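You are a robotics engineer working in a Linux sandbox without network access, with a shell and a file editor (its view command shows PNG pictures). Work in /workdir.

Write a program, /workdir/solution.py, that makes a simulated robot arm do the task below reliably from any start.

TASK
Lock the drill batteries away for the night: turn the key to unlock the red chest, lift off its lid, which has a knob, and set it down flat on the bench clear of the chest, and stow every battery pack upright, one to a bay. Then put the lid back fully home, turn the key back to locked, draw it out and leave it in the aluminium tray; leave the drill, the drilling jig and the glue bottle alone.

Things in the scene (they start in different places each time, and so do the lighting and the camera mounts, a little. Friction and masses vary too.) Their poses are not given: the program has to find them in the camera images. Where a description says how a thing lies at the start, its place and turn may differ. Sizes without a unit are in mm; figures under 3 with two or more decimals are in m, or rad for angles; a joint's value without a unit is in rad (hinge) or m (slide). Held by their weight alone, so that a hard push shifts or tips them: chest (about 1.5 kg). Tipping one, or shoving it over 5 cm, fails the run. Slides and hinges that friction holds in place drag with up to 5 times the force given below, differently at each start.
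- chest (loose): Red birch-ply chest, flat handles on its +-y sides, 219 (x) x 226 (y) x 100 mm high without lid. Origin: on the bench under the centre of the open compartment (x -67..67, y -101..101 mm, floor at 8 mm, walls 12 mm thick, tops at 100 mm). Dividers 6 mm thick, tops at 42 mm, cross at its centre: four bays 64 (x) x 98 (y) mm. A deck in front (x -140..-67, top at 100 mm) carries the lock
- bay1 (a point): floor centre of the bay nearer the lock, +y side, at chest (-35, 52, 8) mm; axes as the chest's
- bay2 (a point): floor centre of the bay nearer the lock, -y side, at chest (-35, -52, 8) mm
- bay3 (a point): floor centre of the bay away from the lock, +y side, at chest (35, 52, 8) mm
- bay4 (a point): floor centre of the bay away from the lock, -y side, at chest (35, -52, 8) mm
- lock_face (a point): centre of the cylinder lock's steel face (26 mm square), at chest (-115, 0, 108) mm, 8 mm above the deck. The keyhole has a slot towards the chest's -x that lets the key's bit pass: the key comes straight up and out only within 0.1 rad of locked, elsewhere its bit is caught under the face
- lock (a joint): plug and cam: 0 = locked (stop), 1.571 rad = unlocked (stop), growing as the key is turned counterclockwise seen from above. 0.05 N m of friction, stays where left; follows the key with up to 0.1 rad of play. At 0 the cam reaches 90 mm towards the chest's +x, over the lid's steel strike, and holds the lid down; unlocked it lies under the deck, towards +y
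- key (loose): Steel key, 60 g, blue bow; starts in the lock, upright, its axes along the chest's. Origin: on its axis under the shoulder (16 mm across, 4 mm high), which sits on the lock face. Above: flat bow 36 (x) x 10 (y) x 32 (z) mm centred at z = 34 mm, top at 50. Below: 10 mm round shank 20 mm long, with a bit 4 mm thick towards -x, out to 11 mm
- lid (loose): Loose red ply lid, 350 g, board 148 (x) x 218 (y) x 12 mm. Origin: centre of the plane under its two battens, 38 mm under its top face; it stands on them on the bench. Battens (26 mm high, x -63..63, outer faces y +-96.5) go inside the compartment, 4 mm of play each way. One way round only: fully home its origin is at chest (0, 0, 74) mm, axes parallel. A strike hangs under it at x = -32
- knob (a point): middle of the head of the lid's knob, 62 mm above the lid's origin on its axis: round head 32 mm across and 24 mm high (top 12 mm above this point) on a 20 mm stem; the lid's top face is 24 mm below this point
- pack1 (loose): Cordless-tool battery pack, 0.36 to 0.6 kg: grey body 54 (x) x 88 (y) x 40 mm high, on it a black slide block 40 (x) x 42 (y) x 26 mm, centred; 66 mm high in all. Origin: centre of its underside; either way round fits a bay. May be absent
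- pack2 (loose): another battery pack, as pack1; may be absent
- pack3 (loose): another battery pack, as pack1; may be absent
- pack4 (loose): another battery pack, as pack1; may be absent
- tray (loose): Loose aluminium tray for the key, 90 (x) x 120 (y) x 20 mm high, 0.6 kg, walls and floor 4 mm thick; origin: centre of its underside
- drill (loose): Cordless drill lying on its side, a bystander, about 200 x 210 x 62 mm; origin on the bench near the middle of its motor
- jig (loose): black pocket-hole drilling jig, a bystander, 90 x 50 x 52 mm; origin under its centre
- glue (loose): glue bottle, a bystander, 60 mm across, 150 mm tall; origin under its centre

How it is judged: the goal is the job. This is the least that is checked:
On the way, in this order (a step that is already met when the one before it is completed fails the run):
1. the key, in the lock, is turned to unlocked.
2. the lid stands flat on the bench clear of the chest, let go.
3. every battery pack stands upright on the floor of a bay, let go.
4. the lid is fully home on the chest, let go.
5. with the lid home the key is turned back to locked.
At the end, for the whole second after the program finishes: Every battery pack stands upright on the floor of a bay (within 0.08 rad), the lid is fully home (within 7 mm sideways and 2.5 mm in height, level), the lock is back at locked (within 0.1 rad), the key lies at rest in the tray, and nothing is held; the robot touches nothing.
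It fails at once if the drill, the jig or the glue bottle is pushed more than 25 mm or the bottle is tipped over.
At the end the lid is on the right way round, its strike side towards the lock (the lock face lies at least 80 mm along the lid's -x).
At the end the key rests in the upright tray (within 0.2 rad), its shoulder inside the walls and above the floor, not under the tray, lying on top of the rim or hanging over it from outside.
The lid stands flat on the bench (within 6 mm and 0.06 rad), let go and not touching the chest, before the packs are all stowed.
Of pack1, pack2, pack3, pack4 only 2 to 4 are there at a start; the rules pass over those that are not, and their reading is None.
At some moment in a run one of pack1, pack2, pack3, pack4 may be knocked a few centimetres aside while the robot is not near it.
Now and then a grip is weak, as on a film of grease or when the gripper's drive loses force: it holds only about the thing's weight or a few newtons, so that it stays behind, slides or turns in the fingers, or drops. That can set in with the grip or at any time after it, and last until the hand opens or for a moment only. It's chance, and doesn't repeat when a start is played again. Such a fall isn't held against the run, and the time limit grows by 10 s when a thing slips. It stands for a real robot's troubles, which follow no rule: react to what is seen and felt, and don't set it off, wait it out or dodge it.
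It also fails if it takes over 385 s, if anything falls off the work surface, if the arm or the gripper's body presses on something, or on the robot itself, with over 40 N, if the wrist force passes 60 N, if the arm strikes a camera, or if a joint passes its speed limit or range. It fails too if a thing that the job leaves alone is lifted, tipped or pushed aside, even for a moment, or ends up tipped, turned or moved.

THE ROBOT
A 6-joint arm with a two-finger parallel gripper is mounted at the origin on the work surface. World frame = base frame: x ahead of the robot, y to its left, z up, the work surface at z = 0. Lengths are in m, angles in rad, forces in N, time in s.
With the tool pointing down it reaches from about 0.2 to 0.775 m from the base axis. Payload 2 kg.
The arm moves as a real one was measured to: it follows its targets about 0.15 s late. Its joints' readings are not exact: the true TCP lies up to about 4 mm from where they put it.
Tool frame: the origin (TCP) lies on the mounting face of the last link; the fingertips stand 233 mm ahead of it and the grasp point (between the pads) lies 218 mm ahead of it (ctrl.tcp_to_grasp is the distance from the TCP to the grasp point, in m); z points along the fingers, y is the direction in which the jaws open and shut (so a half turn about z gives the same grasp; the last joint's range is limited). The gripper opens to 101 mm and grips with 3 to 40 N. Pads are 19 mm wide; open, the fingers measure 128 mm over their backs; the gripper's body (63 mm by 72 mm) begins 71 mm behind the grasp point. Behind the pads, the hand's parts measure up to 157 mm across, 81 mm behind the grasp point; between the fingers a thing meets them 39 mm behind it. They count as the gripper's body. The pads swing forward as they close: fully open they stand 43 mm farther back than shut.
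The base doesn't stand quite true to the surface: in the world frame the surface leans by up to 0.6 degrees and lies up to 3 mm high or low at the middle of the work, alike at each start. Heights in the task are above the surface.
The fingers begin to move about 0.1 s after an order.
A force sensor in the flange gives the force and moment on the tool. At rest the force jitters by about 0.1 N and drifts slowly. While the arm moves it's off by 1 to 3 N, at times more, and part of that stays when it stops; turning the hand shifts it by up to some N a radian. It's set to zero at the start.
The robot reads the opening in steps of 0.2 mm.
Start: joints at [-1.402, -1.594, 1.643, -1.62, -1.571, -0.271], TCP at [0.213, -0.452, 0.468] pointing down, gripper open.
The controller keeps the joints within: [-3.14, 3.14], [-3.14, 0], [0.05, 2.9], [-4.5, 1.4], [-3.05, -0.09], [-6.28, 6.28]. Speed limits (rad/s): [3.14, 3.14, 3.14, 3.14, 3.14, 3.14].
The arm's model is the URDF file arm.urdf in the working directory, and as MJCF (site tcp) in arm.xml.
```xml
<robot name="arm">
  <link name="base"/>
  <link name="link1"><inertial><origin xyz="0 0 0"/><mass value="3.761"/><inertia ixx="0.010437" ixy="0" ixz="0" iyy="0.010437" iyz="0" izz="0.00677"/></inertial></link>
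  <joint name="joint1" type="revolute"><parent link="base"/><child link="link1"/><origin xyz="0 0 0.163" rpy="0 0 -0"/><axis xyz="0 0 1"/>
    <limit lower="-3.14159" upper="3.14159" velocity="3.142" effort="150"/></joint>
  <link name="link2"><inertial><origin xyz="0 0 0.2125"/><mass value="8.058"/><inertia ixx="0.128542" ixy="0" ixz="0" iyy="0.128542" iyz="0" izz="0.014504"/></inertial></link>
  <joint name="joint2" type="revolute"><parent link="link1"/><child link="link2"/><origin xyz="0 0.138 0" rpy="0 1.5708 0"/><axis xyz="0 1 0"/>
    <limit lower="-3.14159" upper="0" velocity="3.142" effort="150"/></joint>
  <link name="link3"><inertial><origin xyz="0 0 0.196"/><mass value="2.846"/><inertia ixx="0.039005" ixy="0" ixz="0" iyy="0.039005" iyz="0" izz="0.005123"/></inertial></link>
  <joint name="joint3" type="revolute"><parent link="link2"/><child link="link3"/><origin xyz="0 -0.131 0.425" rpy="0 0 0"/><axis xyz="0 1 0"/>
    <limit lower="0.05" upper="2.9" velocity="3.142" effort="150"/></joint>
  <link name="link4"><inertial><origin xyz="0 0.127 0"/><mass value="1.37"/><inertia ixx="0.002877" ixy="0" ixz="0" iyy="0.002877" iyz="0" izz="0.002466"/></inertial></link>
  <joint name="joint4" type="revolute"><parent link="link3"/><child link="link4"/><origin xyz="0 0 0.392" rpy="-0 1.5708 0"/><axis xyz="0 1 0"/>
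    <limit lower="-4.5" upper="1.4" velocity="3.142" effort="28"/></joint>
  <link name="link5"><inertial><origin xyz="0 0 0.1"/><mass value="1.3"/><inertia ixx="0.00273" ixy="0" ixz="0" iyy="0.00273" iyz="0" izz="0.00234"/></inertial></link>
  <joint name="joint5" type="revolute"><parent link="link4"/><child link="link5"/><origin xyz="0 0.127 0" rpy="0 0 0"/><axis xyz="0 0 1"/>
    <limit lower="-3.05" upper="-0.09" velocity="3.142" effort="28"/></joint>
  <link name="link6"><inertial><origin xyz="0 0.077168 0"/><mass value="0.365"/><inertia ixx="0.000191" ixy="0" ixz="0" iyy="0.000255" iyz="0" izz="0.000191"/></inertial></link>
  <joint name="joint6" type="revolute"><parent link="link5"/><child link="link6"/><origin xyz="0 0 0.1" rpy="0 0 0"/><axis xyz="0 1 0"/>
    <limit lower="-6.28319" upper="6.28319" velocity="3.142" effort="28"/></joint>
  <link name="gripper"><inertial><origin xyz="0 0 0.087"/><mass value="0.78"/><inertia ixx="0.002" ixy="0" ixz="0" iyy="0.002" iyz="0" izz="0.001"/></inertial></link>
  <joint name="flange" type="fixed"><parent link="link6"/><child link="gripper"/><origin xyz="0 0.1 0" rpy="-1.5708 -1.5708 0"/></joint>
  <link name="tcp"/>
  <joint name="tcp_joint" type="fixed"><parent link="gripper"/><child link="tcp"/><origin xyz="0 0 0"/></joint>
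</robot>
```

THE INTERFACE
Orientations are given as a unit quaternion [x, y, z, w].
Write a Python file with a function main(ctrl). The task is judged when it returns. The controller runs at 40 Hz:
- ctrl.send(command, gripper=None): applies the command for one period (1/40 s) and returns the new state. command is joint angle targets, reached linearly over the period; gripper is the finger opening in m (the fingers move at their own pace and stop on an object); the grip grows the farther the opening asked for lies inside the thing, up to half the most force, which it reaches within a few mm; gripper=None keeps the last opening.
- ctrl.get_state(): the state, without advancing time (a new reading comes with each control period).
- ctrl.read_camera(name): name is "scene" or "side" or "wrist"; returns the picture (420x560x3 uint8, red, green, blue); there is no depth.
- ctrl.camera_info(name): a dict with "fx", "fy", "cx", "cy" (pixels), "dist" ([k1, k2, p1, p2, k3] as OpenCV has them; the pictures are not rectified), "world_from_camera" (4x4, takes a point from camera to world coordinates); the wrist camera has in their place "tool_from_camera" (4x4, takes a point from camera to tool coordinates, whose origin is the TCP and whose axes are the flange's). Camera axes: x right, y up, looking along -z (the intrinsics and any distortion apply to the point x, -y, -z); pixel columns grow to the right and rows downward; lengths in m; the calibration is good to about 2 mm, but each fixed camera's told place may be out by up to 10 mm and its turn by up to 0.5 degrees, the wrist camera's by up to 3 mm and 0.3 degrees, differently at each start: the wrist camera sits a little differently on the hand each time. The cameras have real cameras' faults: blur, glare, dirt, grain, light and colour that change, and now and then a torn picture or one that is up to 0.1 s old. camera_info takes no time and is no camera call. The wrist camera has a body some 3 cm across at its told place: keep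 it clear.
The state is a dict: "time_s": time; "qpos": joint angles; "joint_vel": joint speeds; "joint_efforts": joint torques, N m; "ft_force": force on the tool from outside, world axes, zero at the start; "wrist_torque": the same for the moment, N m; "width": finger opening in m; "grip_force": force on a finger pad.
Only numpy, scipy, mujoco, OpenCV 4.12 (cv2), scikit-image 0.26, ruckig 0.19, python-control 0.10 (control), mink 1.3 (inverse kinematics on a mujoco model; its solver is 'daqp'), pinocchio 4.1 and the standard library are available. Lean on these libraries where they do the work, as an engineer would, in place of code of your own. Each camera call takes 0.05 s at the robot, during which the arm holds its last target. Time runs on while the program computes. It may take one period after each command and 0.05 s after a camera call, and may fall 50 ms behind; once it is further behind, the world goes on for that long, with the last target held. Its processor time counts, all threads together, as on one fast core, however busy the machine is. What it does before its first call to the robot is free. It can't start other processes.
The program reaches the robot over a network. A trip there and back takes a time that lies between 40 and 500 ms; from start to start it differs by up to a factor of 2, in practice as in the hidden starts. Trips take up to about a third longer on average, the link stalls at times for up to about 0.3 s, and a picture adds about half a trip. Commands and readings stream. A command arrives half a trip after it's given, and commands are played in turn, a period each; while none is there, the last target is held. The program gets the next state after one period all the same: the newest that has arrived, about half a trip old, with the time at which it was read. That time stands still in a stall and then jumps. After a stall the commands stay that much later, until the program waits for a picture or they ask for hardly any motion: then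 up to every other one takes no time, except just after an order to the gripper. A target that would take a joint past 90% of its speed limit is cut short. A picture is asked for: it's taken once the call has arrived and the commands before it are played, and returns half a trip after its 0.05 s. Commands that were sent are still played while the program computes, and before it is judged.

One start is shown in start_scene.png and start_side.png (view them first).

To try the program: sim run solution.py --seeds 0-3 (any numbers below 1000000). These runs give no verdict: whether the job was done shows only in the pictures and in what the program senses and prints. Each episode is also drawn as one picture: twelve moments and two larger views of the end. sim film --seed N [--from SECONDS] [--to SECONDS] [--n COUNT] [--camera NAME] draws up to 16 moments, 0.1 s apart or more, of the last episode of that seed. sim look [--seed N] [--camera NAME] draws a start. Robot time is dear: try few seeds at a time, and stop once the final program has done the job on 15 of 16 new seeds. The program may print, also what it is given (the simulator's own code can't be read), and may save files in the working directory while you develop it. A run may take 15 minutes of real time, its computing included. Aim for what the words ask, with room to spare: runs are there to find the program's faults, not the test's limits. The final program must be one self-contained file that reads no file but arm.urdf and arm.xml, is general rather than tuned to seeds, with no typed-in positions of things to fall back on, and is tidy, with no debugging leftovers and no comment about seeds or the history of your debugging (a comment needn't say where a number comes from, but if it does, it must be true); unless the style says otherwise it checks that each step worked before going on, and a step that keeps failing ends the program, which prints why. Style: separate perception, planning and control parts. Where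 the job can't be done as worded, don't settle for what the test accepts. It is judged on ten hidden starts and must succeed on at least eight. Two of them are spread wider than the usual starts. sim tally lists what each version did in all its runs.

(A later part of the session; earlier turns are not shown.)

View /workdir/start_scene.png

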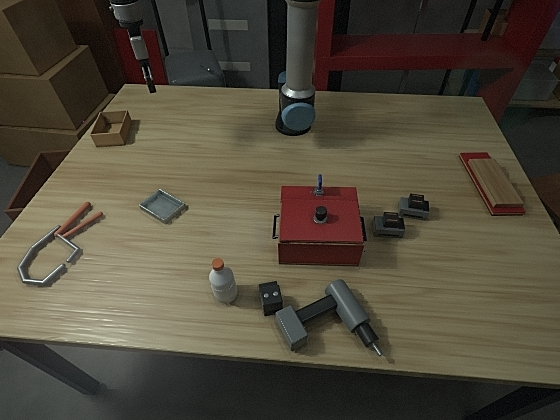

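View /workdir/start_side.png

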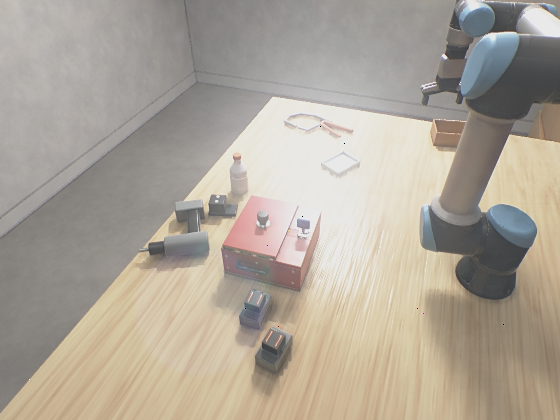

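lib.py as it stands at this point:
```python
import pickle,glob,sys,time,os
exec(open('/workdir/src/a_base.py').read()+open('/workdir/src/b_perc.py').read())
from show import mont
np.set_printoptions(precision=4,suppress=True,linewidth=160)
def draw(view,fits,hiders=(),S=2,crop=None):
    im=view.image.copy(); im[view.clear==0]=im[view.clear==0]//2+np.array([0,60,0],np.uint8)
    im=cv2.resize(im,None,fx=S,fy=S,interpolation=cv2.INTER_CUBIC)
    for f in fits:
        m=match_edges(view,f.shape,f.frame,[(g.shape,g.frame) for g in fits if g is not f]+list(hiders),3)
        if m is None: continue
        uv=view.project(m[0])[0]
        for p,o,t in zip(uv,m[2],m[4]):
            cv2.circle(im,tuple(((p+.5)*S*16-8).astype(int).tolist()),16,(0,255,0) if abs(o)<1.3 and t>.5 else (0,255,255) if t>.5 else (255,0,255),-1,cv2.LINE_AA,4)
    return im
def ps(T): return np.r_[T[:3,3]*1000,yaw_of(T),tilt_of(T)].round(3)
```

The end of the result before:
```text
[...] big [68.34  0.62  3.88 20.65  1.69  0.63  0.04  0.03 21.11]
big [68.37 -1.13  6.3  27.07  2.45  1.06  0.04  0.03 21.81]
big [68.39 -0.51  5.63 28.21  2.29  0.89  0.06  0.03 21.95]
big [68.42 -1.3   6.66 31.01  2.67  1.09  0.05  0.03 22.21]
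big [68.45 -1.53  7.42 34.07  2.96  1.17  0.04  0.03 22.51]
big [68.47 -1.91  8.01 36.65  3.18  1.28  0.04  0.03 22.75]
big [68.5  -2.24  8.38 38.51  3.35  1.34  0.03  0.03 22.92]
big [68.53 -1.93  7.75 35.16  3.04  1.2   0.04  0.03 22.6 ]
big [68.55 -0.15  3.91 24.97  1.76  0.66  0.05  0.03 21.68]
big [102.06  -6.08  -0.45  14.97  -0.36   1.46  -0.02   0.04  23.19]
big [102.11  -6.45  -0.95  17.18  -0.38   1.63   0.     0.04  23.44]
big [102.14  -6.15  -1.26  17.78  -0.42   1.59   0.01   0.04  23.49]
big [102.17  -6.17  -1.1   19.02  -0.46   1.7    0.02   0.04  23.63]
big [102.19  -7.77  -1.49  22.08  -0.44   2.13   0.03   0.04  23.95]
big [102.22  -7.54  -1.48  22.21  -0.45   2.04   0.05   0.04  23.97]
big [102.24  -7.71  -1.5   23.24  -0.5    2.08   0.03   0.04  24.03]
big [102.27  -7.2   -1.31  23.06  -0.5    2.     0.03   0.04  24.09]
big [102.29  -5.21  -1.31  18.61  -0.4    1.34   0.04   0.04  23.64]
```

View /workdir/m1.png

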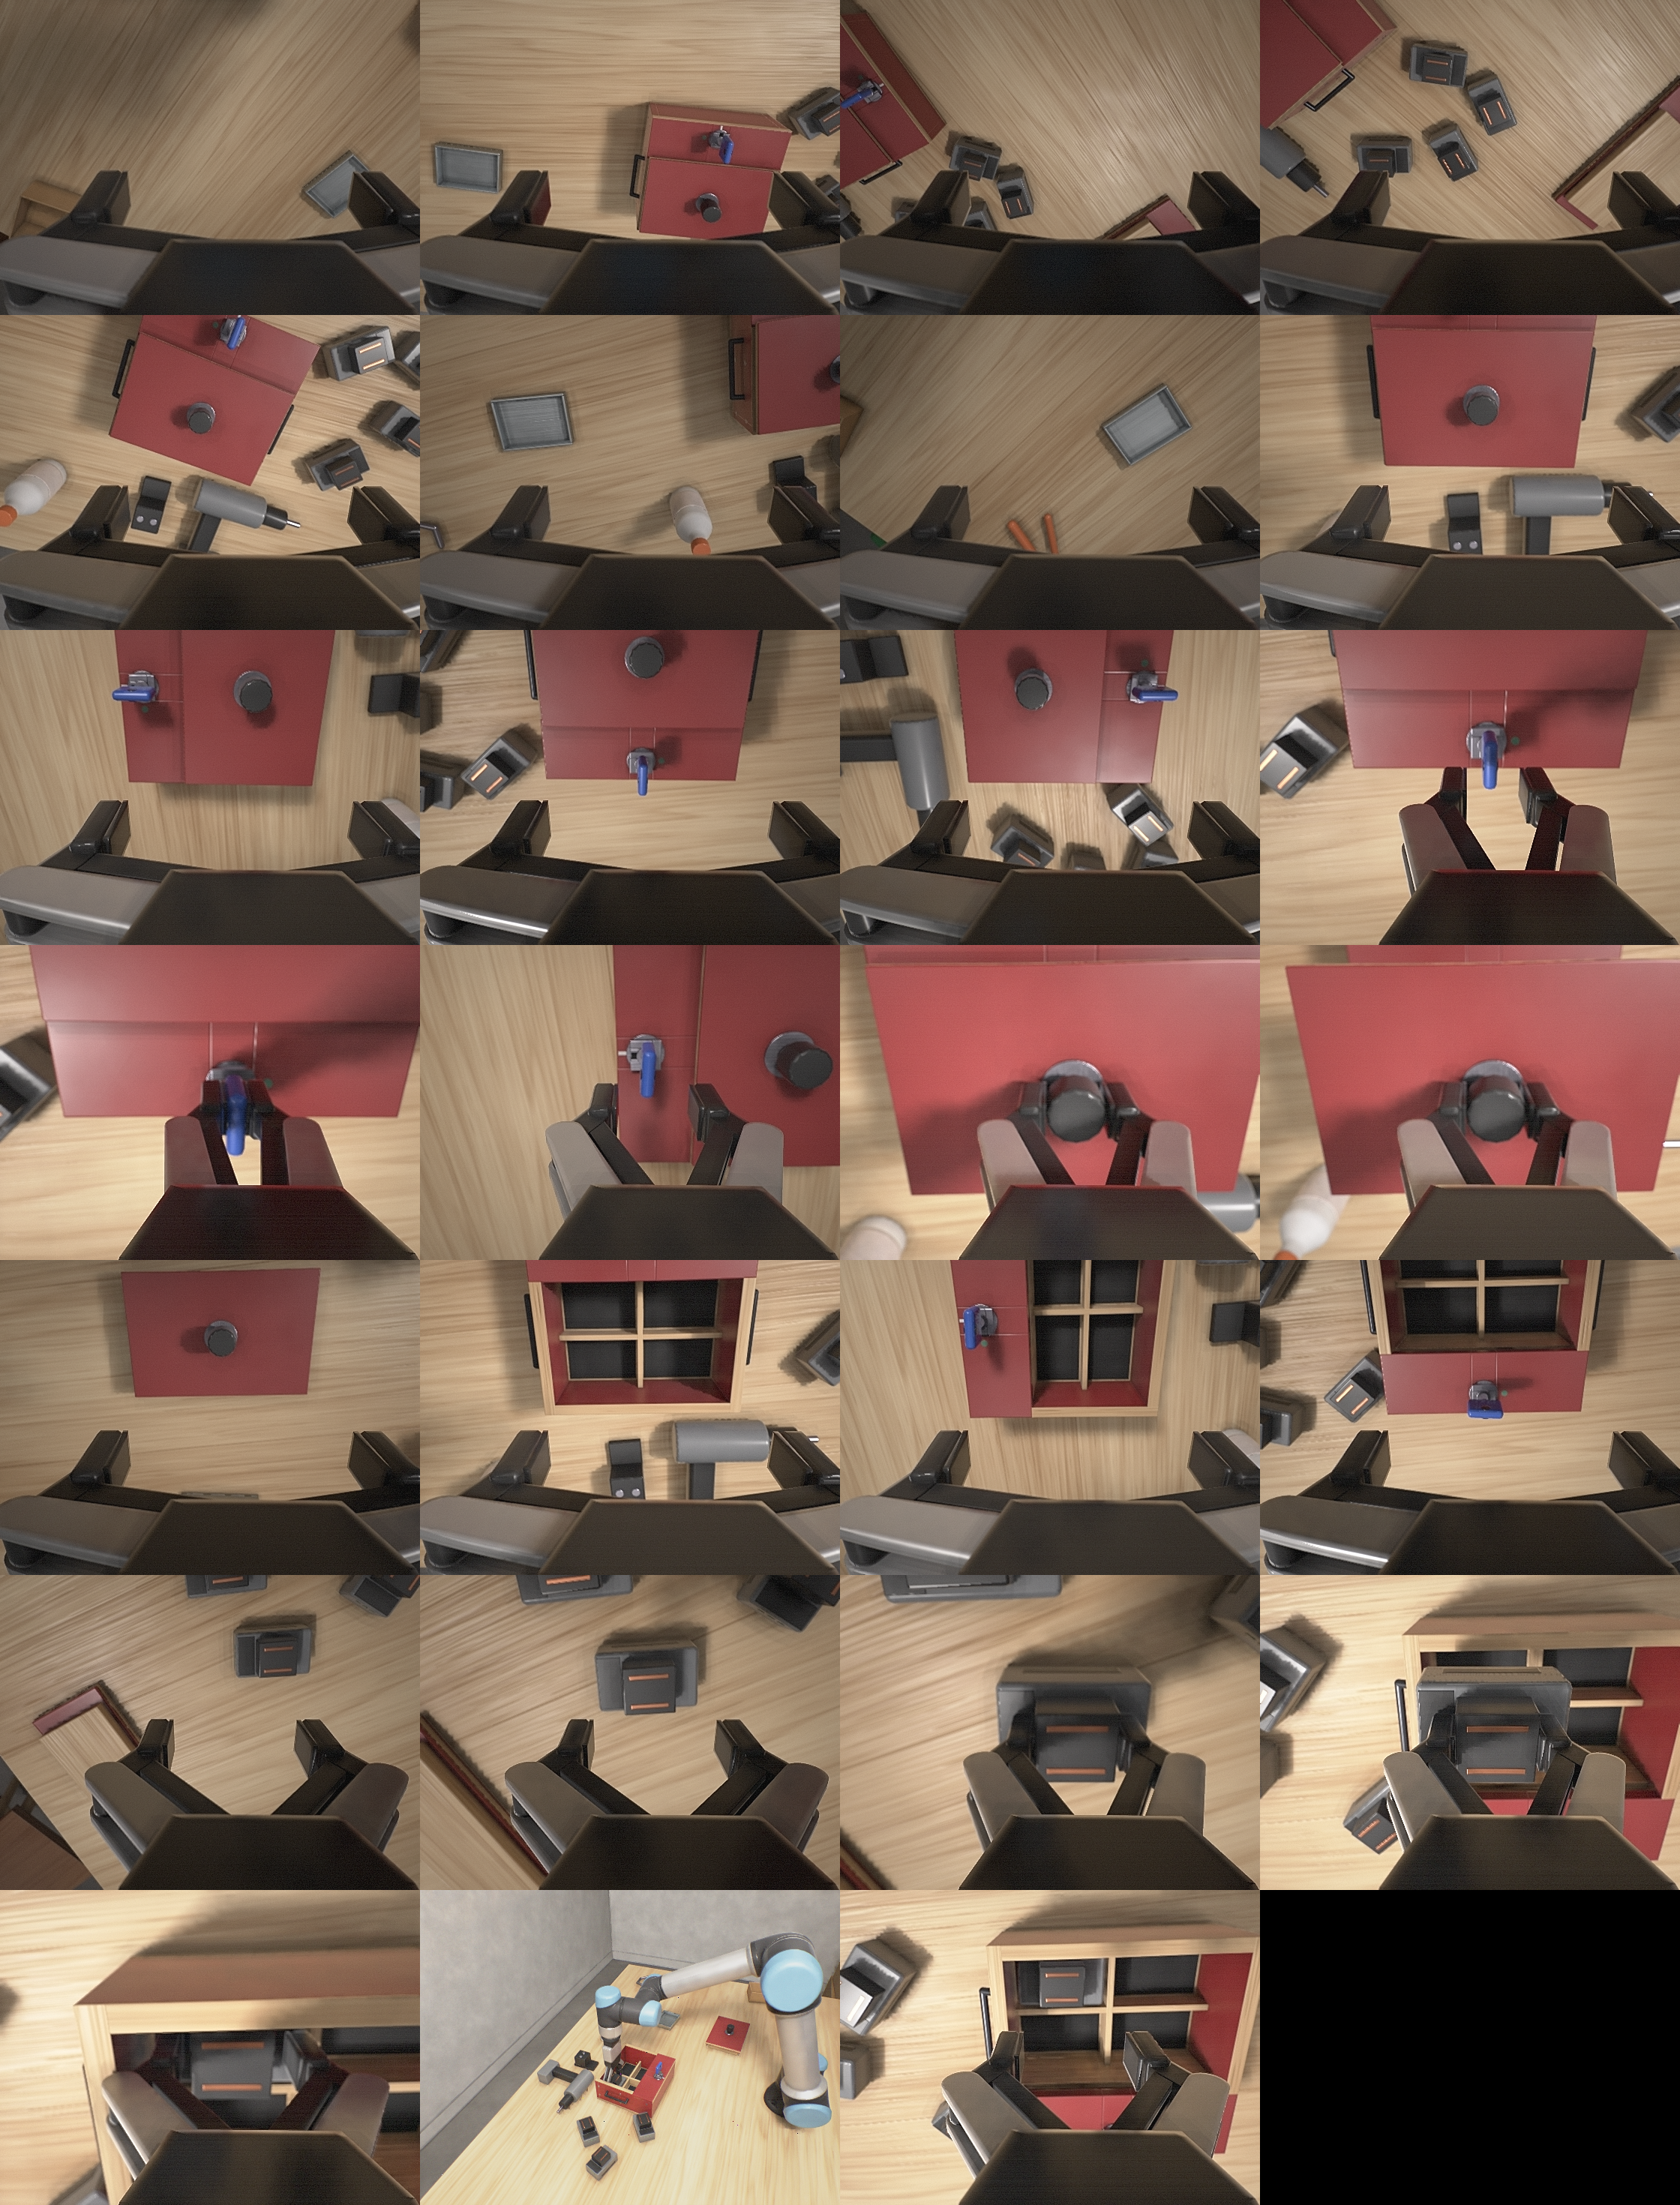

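```bash
cd /workdir; cat >> lib.py <<'E'
def load(f):
    r=pickle.load(open(f,'rb')); cams={n:Camera(i) for n,i in r['info'].items()}; S={}
    for tag,n,im,c,o in r['shots']: S.setdefault(tag,[]).append(View(im,cams[n],c,o))
    return r,cams,S
def resid(fit,views,hiders=()):
    # per straight edge: mean offset outward in mm, per view
    out={}
    for iv,v in enumerate(views):
        m=match_edges(v,fit.shape,fit.frame,hiders,5)
        if m is None: continue
        P=apply(inverse(fit.frame),m[0]); tb=fit.shape.table
        for p,pw,o,t in zip(P,m[0],m[2],m[4]):
            row=tb[np.argmin(np.linalg.norm(tb[:,:3]-p,axis=1))]; n=row[6:9]
            if abs(n).max()<.999: continue
            k=(tuple(n.round().astype(int).tolist()),round(float(n@p*1000),1),round(p[2]*1000))
            if t>.5: out.setdefault(k,{}).setdefault(iv,[]).append(o*apply(inverse(v.frame),pw)[2]/431*1000)
    for k,d in out.items(): print('     ',k,{i:round(float(np.median(x)),2) for i,x in d.items()})
E
cat > t2.py <<'E'
from lib import *
I=[]
for f in sorted(glob.glob('data/r_*.pkl')):
    r,cams,S=load(f); V=S['survey']
    C=find_chest(V+S['fixed']); 
    for s,T in find_trays(V):
        x=fit_shape(TRAY,T,ON_PLANE,V,reaches=(6,4,3,2)); print('tray',round(s,2),ps(T),ps(x.frame),round(x.support,2),x.points)
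    fits=[Fit(CHEST,C,LEVEL),Fit(LID,C@frame(LID_HOME),LEVEL),Fit(KEY,C@frame(LOCK_FACE),LEVEL)]
    fit_shapes(fits,V); fit_shapes(fits,S['cal'],calibrate=True)
    for x in fits: print('  ',ps(x.frame),round(x.support,2)); resid(x,S['cal']) if x.shape is not KEY else 0
    for t in ('key0','key1'):
        g=fit_shapes([Fit(x.shape,x.frame@frame(yaw=1.57*(t=='key1' and x.shape is KEY)),ON_PLANE) for x in fits],S[t]); print(t,[ps(x.frame) for x in g]); I.append(draw(S[t][0],g))
    O=chest_shape().face(box(3,(3,101),(0,42)),colour='light').face(box(3,(-101,-3),(0,42)),colour='light').face(box(67,3,(0,42)),colour='light').face(box(67,101,(0,100)),inward=True)
    x=fit_shape(O,fits[0].frame,LEVEL,S['open']); print('open',ps(x.frame)); resid(x,S['open']); I.append(draw(S['open'][2],[x]))
    s,P=max(find_pack_tops(S['pack'][1],Grid((.15,-.1),(.85,.6),.002),.066),key=lambda p:p[0])
    x=fit_shape(PACK,P,LEVEL,S['pack']); print('pack',s,ps(x.frame),x.support); resid(x,S['pack'])
    for t in ('packheld0','packheld'):
        v=S[t][0]; H=v.carrier@inverse(turned([np.pi,0,0],UP*.218)); y=fit_shape(PACK,H@frame([0,0,-.054]),FREE,[v]); print(t,ps(inverse(H)@y.frame),y.support)
    I.append(draw(v,[y]))
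    for t in ('lidheld','lidup'):
        v=S[t][0]; H=v.carrier@inverse(turned([np.pi,0,0],UP*.218)); y=fit_shape(LID,H@frame([0,0,-.062]),FREE,[v]); print(t,ps(inverse(H)@y.frame),y.support)
mont(I[:4],2)
E
python t2.py
```

View /workdir/m.png

```text
tray 0.85 [ 632. -264.    0.    0.    0.] [ 634.18  -263.759   -0.      -0.051    0.   ] 0.79 602
tray 0.56 [620.    292.      0.      0.785   0.   ] [617.636 291.228   0.003   0.755   0.   ] 0.23 763
tray 0.54 [364.    316.      0.      3.011   0.   ] [363.056 314.286  -0.002   3.07    0.   ] 0.32 688
tray 0.54 [744. 224.   0.   0.   0.] [743.64  224.93   -0.002   0.031   0.   ] 0.37 414
tray 0.51 [728.    396.      0.      1.963   0.   ] [728.054 399.253   0.      2.113   0.   ] 0.06 221
   [585.347  39.835  -0.949  -0.206   0.001] 0.99
      ((-1, 0, 0), 140.0, 100) {1: 0.08, 2: -0.15, 3: 0.06}
      ((0, -1, 0), 113.0, 100) {1: 0.11, 2: -0.03}
      ((0, 1, 0), 113.0, 100) {2: 0.08, 3: 0.01}
   [587.438  39.019  72.969  -0.208   0.002] 0.87
      ((-1, 0, 0), 74.0, 38) {0: -0.17, 1: -0.22, 2: -0.12, 3: -0.08}
      ((1, 0, 0), 74.0, 38) {0: -0.25, 1: -0.14, 3: -0.1}
      ((0, -1, 0), 109.0, 38) {0: 0.06, 1: 0.24, 2: 0.28}
      ((0, 1, 0), 109.0, 38) {0: 0.21, 2: 0.11, 3: 0.14}
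   [475.644  63.09  107.115  -0.184   0.   ] 0.58
key0 [array([584.901,  39.574,  -0.868,  -0.206,   0.001]), array([586.804,  38.528,  73.002,  -0.21 ,   0.002]), array([473.212,  63.081, 107.114,  -0.191,   0.   ])]
key1 [array([587.247,  37.98 ,  -0.949,  -0.189,   0.001]), array([589.24 ,  36.622,  72.969,  -0.191,   0.002]), array([473.145,  58.848, 107.113,   1.315,   0.   ])]
open [588.595  38.505   0.184  -0.191   0.008]
      ((0, 1, 0), 113.0, 100) {0: 0.12, 2: -0.0}
      ((0, -1, 0), 113.0, 100) {0: 0.06, 1: 0.03, 2: -0.01}
      ((-1, 0, 0), 3.0, 42) {0: 0.14, 1: -0.09, 2: -0.08}
      ((1, 0, 0), 3.0, 42) {0: 0.22, 1: 0.43, 2: 0.44}
      ((0, -1, 0), -3.0, 42) {0: 0.5, 1: 0.71, 2: 0.39}
      ((0, 1, 0), 101.0, 42) {0: -0.15, 2: -2.96}
      ((0, -1, 0), 101.0, 42) {0: -0.31, 1: -0.02, 2: -0.1}
      ((0, 1, 0), -3.0, 42) {0: -0.89, 1: -1.13, 2: -0.92}
      ((1, 0, 0), 67.0, 42) {0: 0.06, 1: 0.28}
      ((0, -1, 0), 3.0, 42) {0: 0.24, 1: 0.51, 2: 0.22}
      ((0, 1, 0), 3.0, 42) {0: 0.74, 1: 0.92, 2: 2.41}
      ((1, 0, 0), -67.0, 100) {0: -0.37, 1: -0.77, 2: -0.09}
      ((-1, 0, 0), -67.0, 100) {0: 0.12, 1: -0.07}
      ((0, 1, 0), -101.0, 100) {0: 0.12, 1: 0.05, 2: -0.02}
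      ((0, -1, 0), -101.0, 100) {0: 0.01, 2: -0.03}
      ((-1, 0, 0), 140.0, 100) {1: 0.04, 2: -0.04}
      ((-1, 0, 0), 67.0, 42) {1: -0.11, 2: -0.18}
pack 0.8123838305473328 [542.959 391.923  -1.242   2.569   0.   ] 0.8952803182780384
      ((-1, 0, 0), 26.5, 40) {0: -0.7, 1: -0.7}
      ((1, 0, 0), 26.5, 40) {0: -1.18, 1: -1.42}
      ((0, -1, 0), 43.5, 40) {0: -1.14, 1: -0.48}
      ((0, 1, 0), 43.5, 40) {0: -2.21, 1: -0.51}
      ((-1, 0, 0), 19.7, 66) {0: -0.56, 1: 0.48}
      ((1, 0, 0), 19.7, 66) {0: -0.35, 1: -0.29}
      ((0, -1, 0), 20.7, 66) {0: 0.82, 1: 0.77}
      ((0, 1, 0), 20.7, 66) {0: -0.04, 1: 0.16}
      ((-1, 0, 0), 13.7, 66) {0: 0.41, 1: -0.01}
      ((-1, 0, 0), 13.7, 67) {0: 0.48, 1: 0.02}
      ((1, 0, 0), -10.3, 67) {0: 0.19, 1: 0.0}
      ((1, 0, 0), -10.3, 66) {0: 0.15, 1: -0.05}
      ((0, -1, 0), 15.0, 66) {0: 0.73, 1: 0.18}
      ((0, 1, 0), 15.0, 66) {0: 0.03, 1: 0.2}
      ((-1, 0, 0), -10.3, 66) {0: 0.5, 1: -0.01}
      ((-1, 0, 0), -10.3, 67) {0: 0.47, 1: 0.01}
      ((1, 0, 0), 13.7, 66) {0: 0.24, 1: 0.22}
      ((1, 0, 0), 13.7, 67) {0: 0.23, 1: 0.19}
      ((0, -1, 0), 15.0, 67) {0: 1.03, 1: 0.67}
packheld0 [ -3.383  -0.358 -55.192   0.011   0.027] 0.9522868465628221
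packheld [  2.477  -1.74  -51.356   0.008   0.04 ] 0.9637046609032768
lidheld [ -2.143   0.386 -61.813   0.021   0.024] 0.962783785446959
lidup [ -2.09    0.214 -61.722   0.016   0.018] 0.8908164712587245
tray 0.85 [ 544.    -328.       0.       3.011    0.   ] [ 545.641 -329.586   -0.041    2.989    0.   ] 0.83 881
tray 0.61 [744. 224.   0.   0.   0.] [740.254 223.174  -0.004  -0.001   0.   ] 0.32 414
tray 0.52 [ 792.    -120.       0.       1.571    0.   ] [ 791.601 -118.024   -0.001    1.633    0.   ] 0.26 488
tray 0.49 [620.    384.      0.      0.785   0.   ] [620.028 376.184  -0.      0.716   0.   ] 0.27 534
tray 0.44 [428.    332.      0.      0.393   0.   ] [429.155 332.326  -0.006   0.403   0.   ] 0.22 878
   [561.097 124.539  -0.207  -0.111   0.001] 1.0
      ((0, 1, 0), 113.0, 100) {0: -0.33, 2: -0.12, 3: 0.34}
      ((0, -1, 0), 113.0, 100) {0: 0.46, 1: 0.02, 2: -0.02}
      ((-1, 0, 0), 140.0, 100) {1: 0.17, 2: -0.32, 3: 0.14}
   [562.756 123.789  72.752  -0.112   0.001] 0.79
      ((-1, 0, 0), 74.0, 38) {0: -0.19, 1: -0.3, 2: -0.1, 3: 0.15}
      ((1, 0, 0), 74.0, 38) {0: -0.28, 1: -0.06, 3: 0.01}
      ((0, -1, 0), 109.0, 38) {0: 0.08, 1: 0.03, 2: 0.1}
      ((0, 1, 0), 109.0, 38) {0: 0.11, 2: 0.07, 3: 0.11}
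   [448.684 137.009 105.734  -0.079   0.   ] 0.65
key0 [array([561.118, 124.132,  -0.152,  -0.11 ,   0.001]), array([562.516, 123.503,  72.784,  -0.11 ,   0.001]), array([446.61 , 136.667, 105.735,  -0.078,   0.   ])]
key1 [array([562.99 , 123.337,  -0.207,  -0.095,   0.001]), array([565.131, 122.02 ,  72.753,  -0.092,   0.001]), array([447.433, 132.523, 105.733,   1.42 ,   0.   ])]
open [563.941 123.453  -0.059  -0.094   0.007]
      ((0, -1, 0), 113.0, 100) {0: 0.24, 1: 0.08, 2: 0.03}
      ((-1, 0, 0), 3.0, 42) {0: 0.07, 1: -0.12, 2: -0.02}
      ((1, 0, 0), 3.0, 42) {0: 0.59, 1: 0.64, 2: 0.84}
      ((0, 1, 0), 101.0, 42) {0: -0.44, 2: -2.89}
      ((0, -1, 0), 101.0, 42) {0: 0.21, 1: 0.27, 2: -0.03}
      ((1, 0, 0), 67.0, 42) {0: 0.55, 1: 0.29}
      ((0, -1, 0), 3.0, 42) {0: 0.59, 1: 0.75, 2: 0.51}
      ((0, 1, 0), 3.0, 42) {0: 0.69, 1: 0.21, 2: 2.48}
      ((1, 0, 0), -67.0, 100) {0: -0.46, 1: -0.33, 2: 0.04}
      ((-1, 0, 0), -67.0, 100) {0: 0.19, 1: -0.01}
      ((0, 1, 0), -101.0, 100) {0: 0.03, 1: 0.07, 2: 0.07}
      ((0, -1, 0), -101.0, 100) {0: 0.02, 2: -0.02}
      ((-1, 0, 0), 140.0, 100) {1: 0.13, 2: -0.16}
      ((-1, 0, 0), 67.0, 42) {1: 1.82, 2: -3.71}
      ((0, 1, 0), 113.0, 100) {2: 0.6}
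pack 0.8387575149536133 [409.464 447.127  -1.376   2.788   0.   ] 0.8976660812887652
      ((-1, 0, 0), 26.5, 39) {0: 0.2, 1: -0.3}
      ((-1, 0, 0), 26.5, 40) {0: -0.8, 1: 0.88}
      ((1, 0, 0), 26.5, 39) {0: -1.1, 1: -1.4}
      ((1, 0, 0), 26.5, 40) {0: -0.57, 1: -1.12}
      ((0, -1, 0), 43.5, 39) {0: -1.79, 1: 0.09}
      ((0, -1, 0), 43.5, 40) {0: -1.72, 1: 0.14}
      ((0, 1, 0), 43.5, 39) {0: -0.89, 1: -0.21}
      ((0, 1, 0), 43.5, 40) {0: -2.84, 1: -2.08}
      ((-1, 0, 0), 19.7, 66) {0: -1.48, 1: -0.76}
      ((1, 0, 0), 19.7, 66) {0: -0.03, 1: -0.31}
      ((0, -1, 0), 20.7, 66) {0: -0.33, 1: -0.65}
      ((0, 1, 0), 20.7, 66) {0: 0.31, 1: 0.03}
      ((-1, 0, 0), 13.7, 66) {0: 0.07, 1: 0.07}
      ((1, 0, 0), -10.3, 66) {0: 0.56, 1: -0.06}
      ((0, -1, 0), 15.0, 66) {0: 0.68, 1: 0.16}
      ((0, 1, 0), 15.0, 66) {0: 0.02, 1: 0.43}
      ((-1, 0, 0), -10.3, 66) {0: 0.1, 1: 0.03}
      ((1, 0, 0), 13.7, 66) {0: 0.63, 1: 0.09}
packheld0 [  3.829  -1.2   -50.499   0.005   0.039] 0.9696178102616919
packheld [  0.255  -0.273 -53.024   0.001   0.003] 0.9405869745736863
lidheld [ -1.646  -0.135 -61.829   0.018   0.011] 0.879238259910515
lidup [ -1.966  -0.034 -62.064   0.019   0.016] 0.9277058290197442
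```

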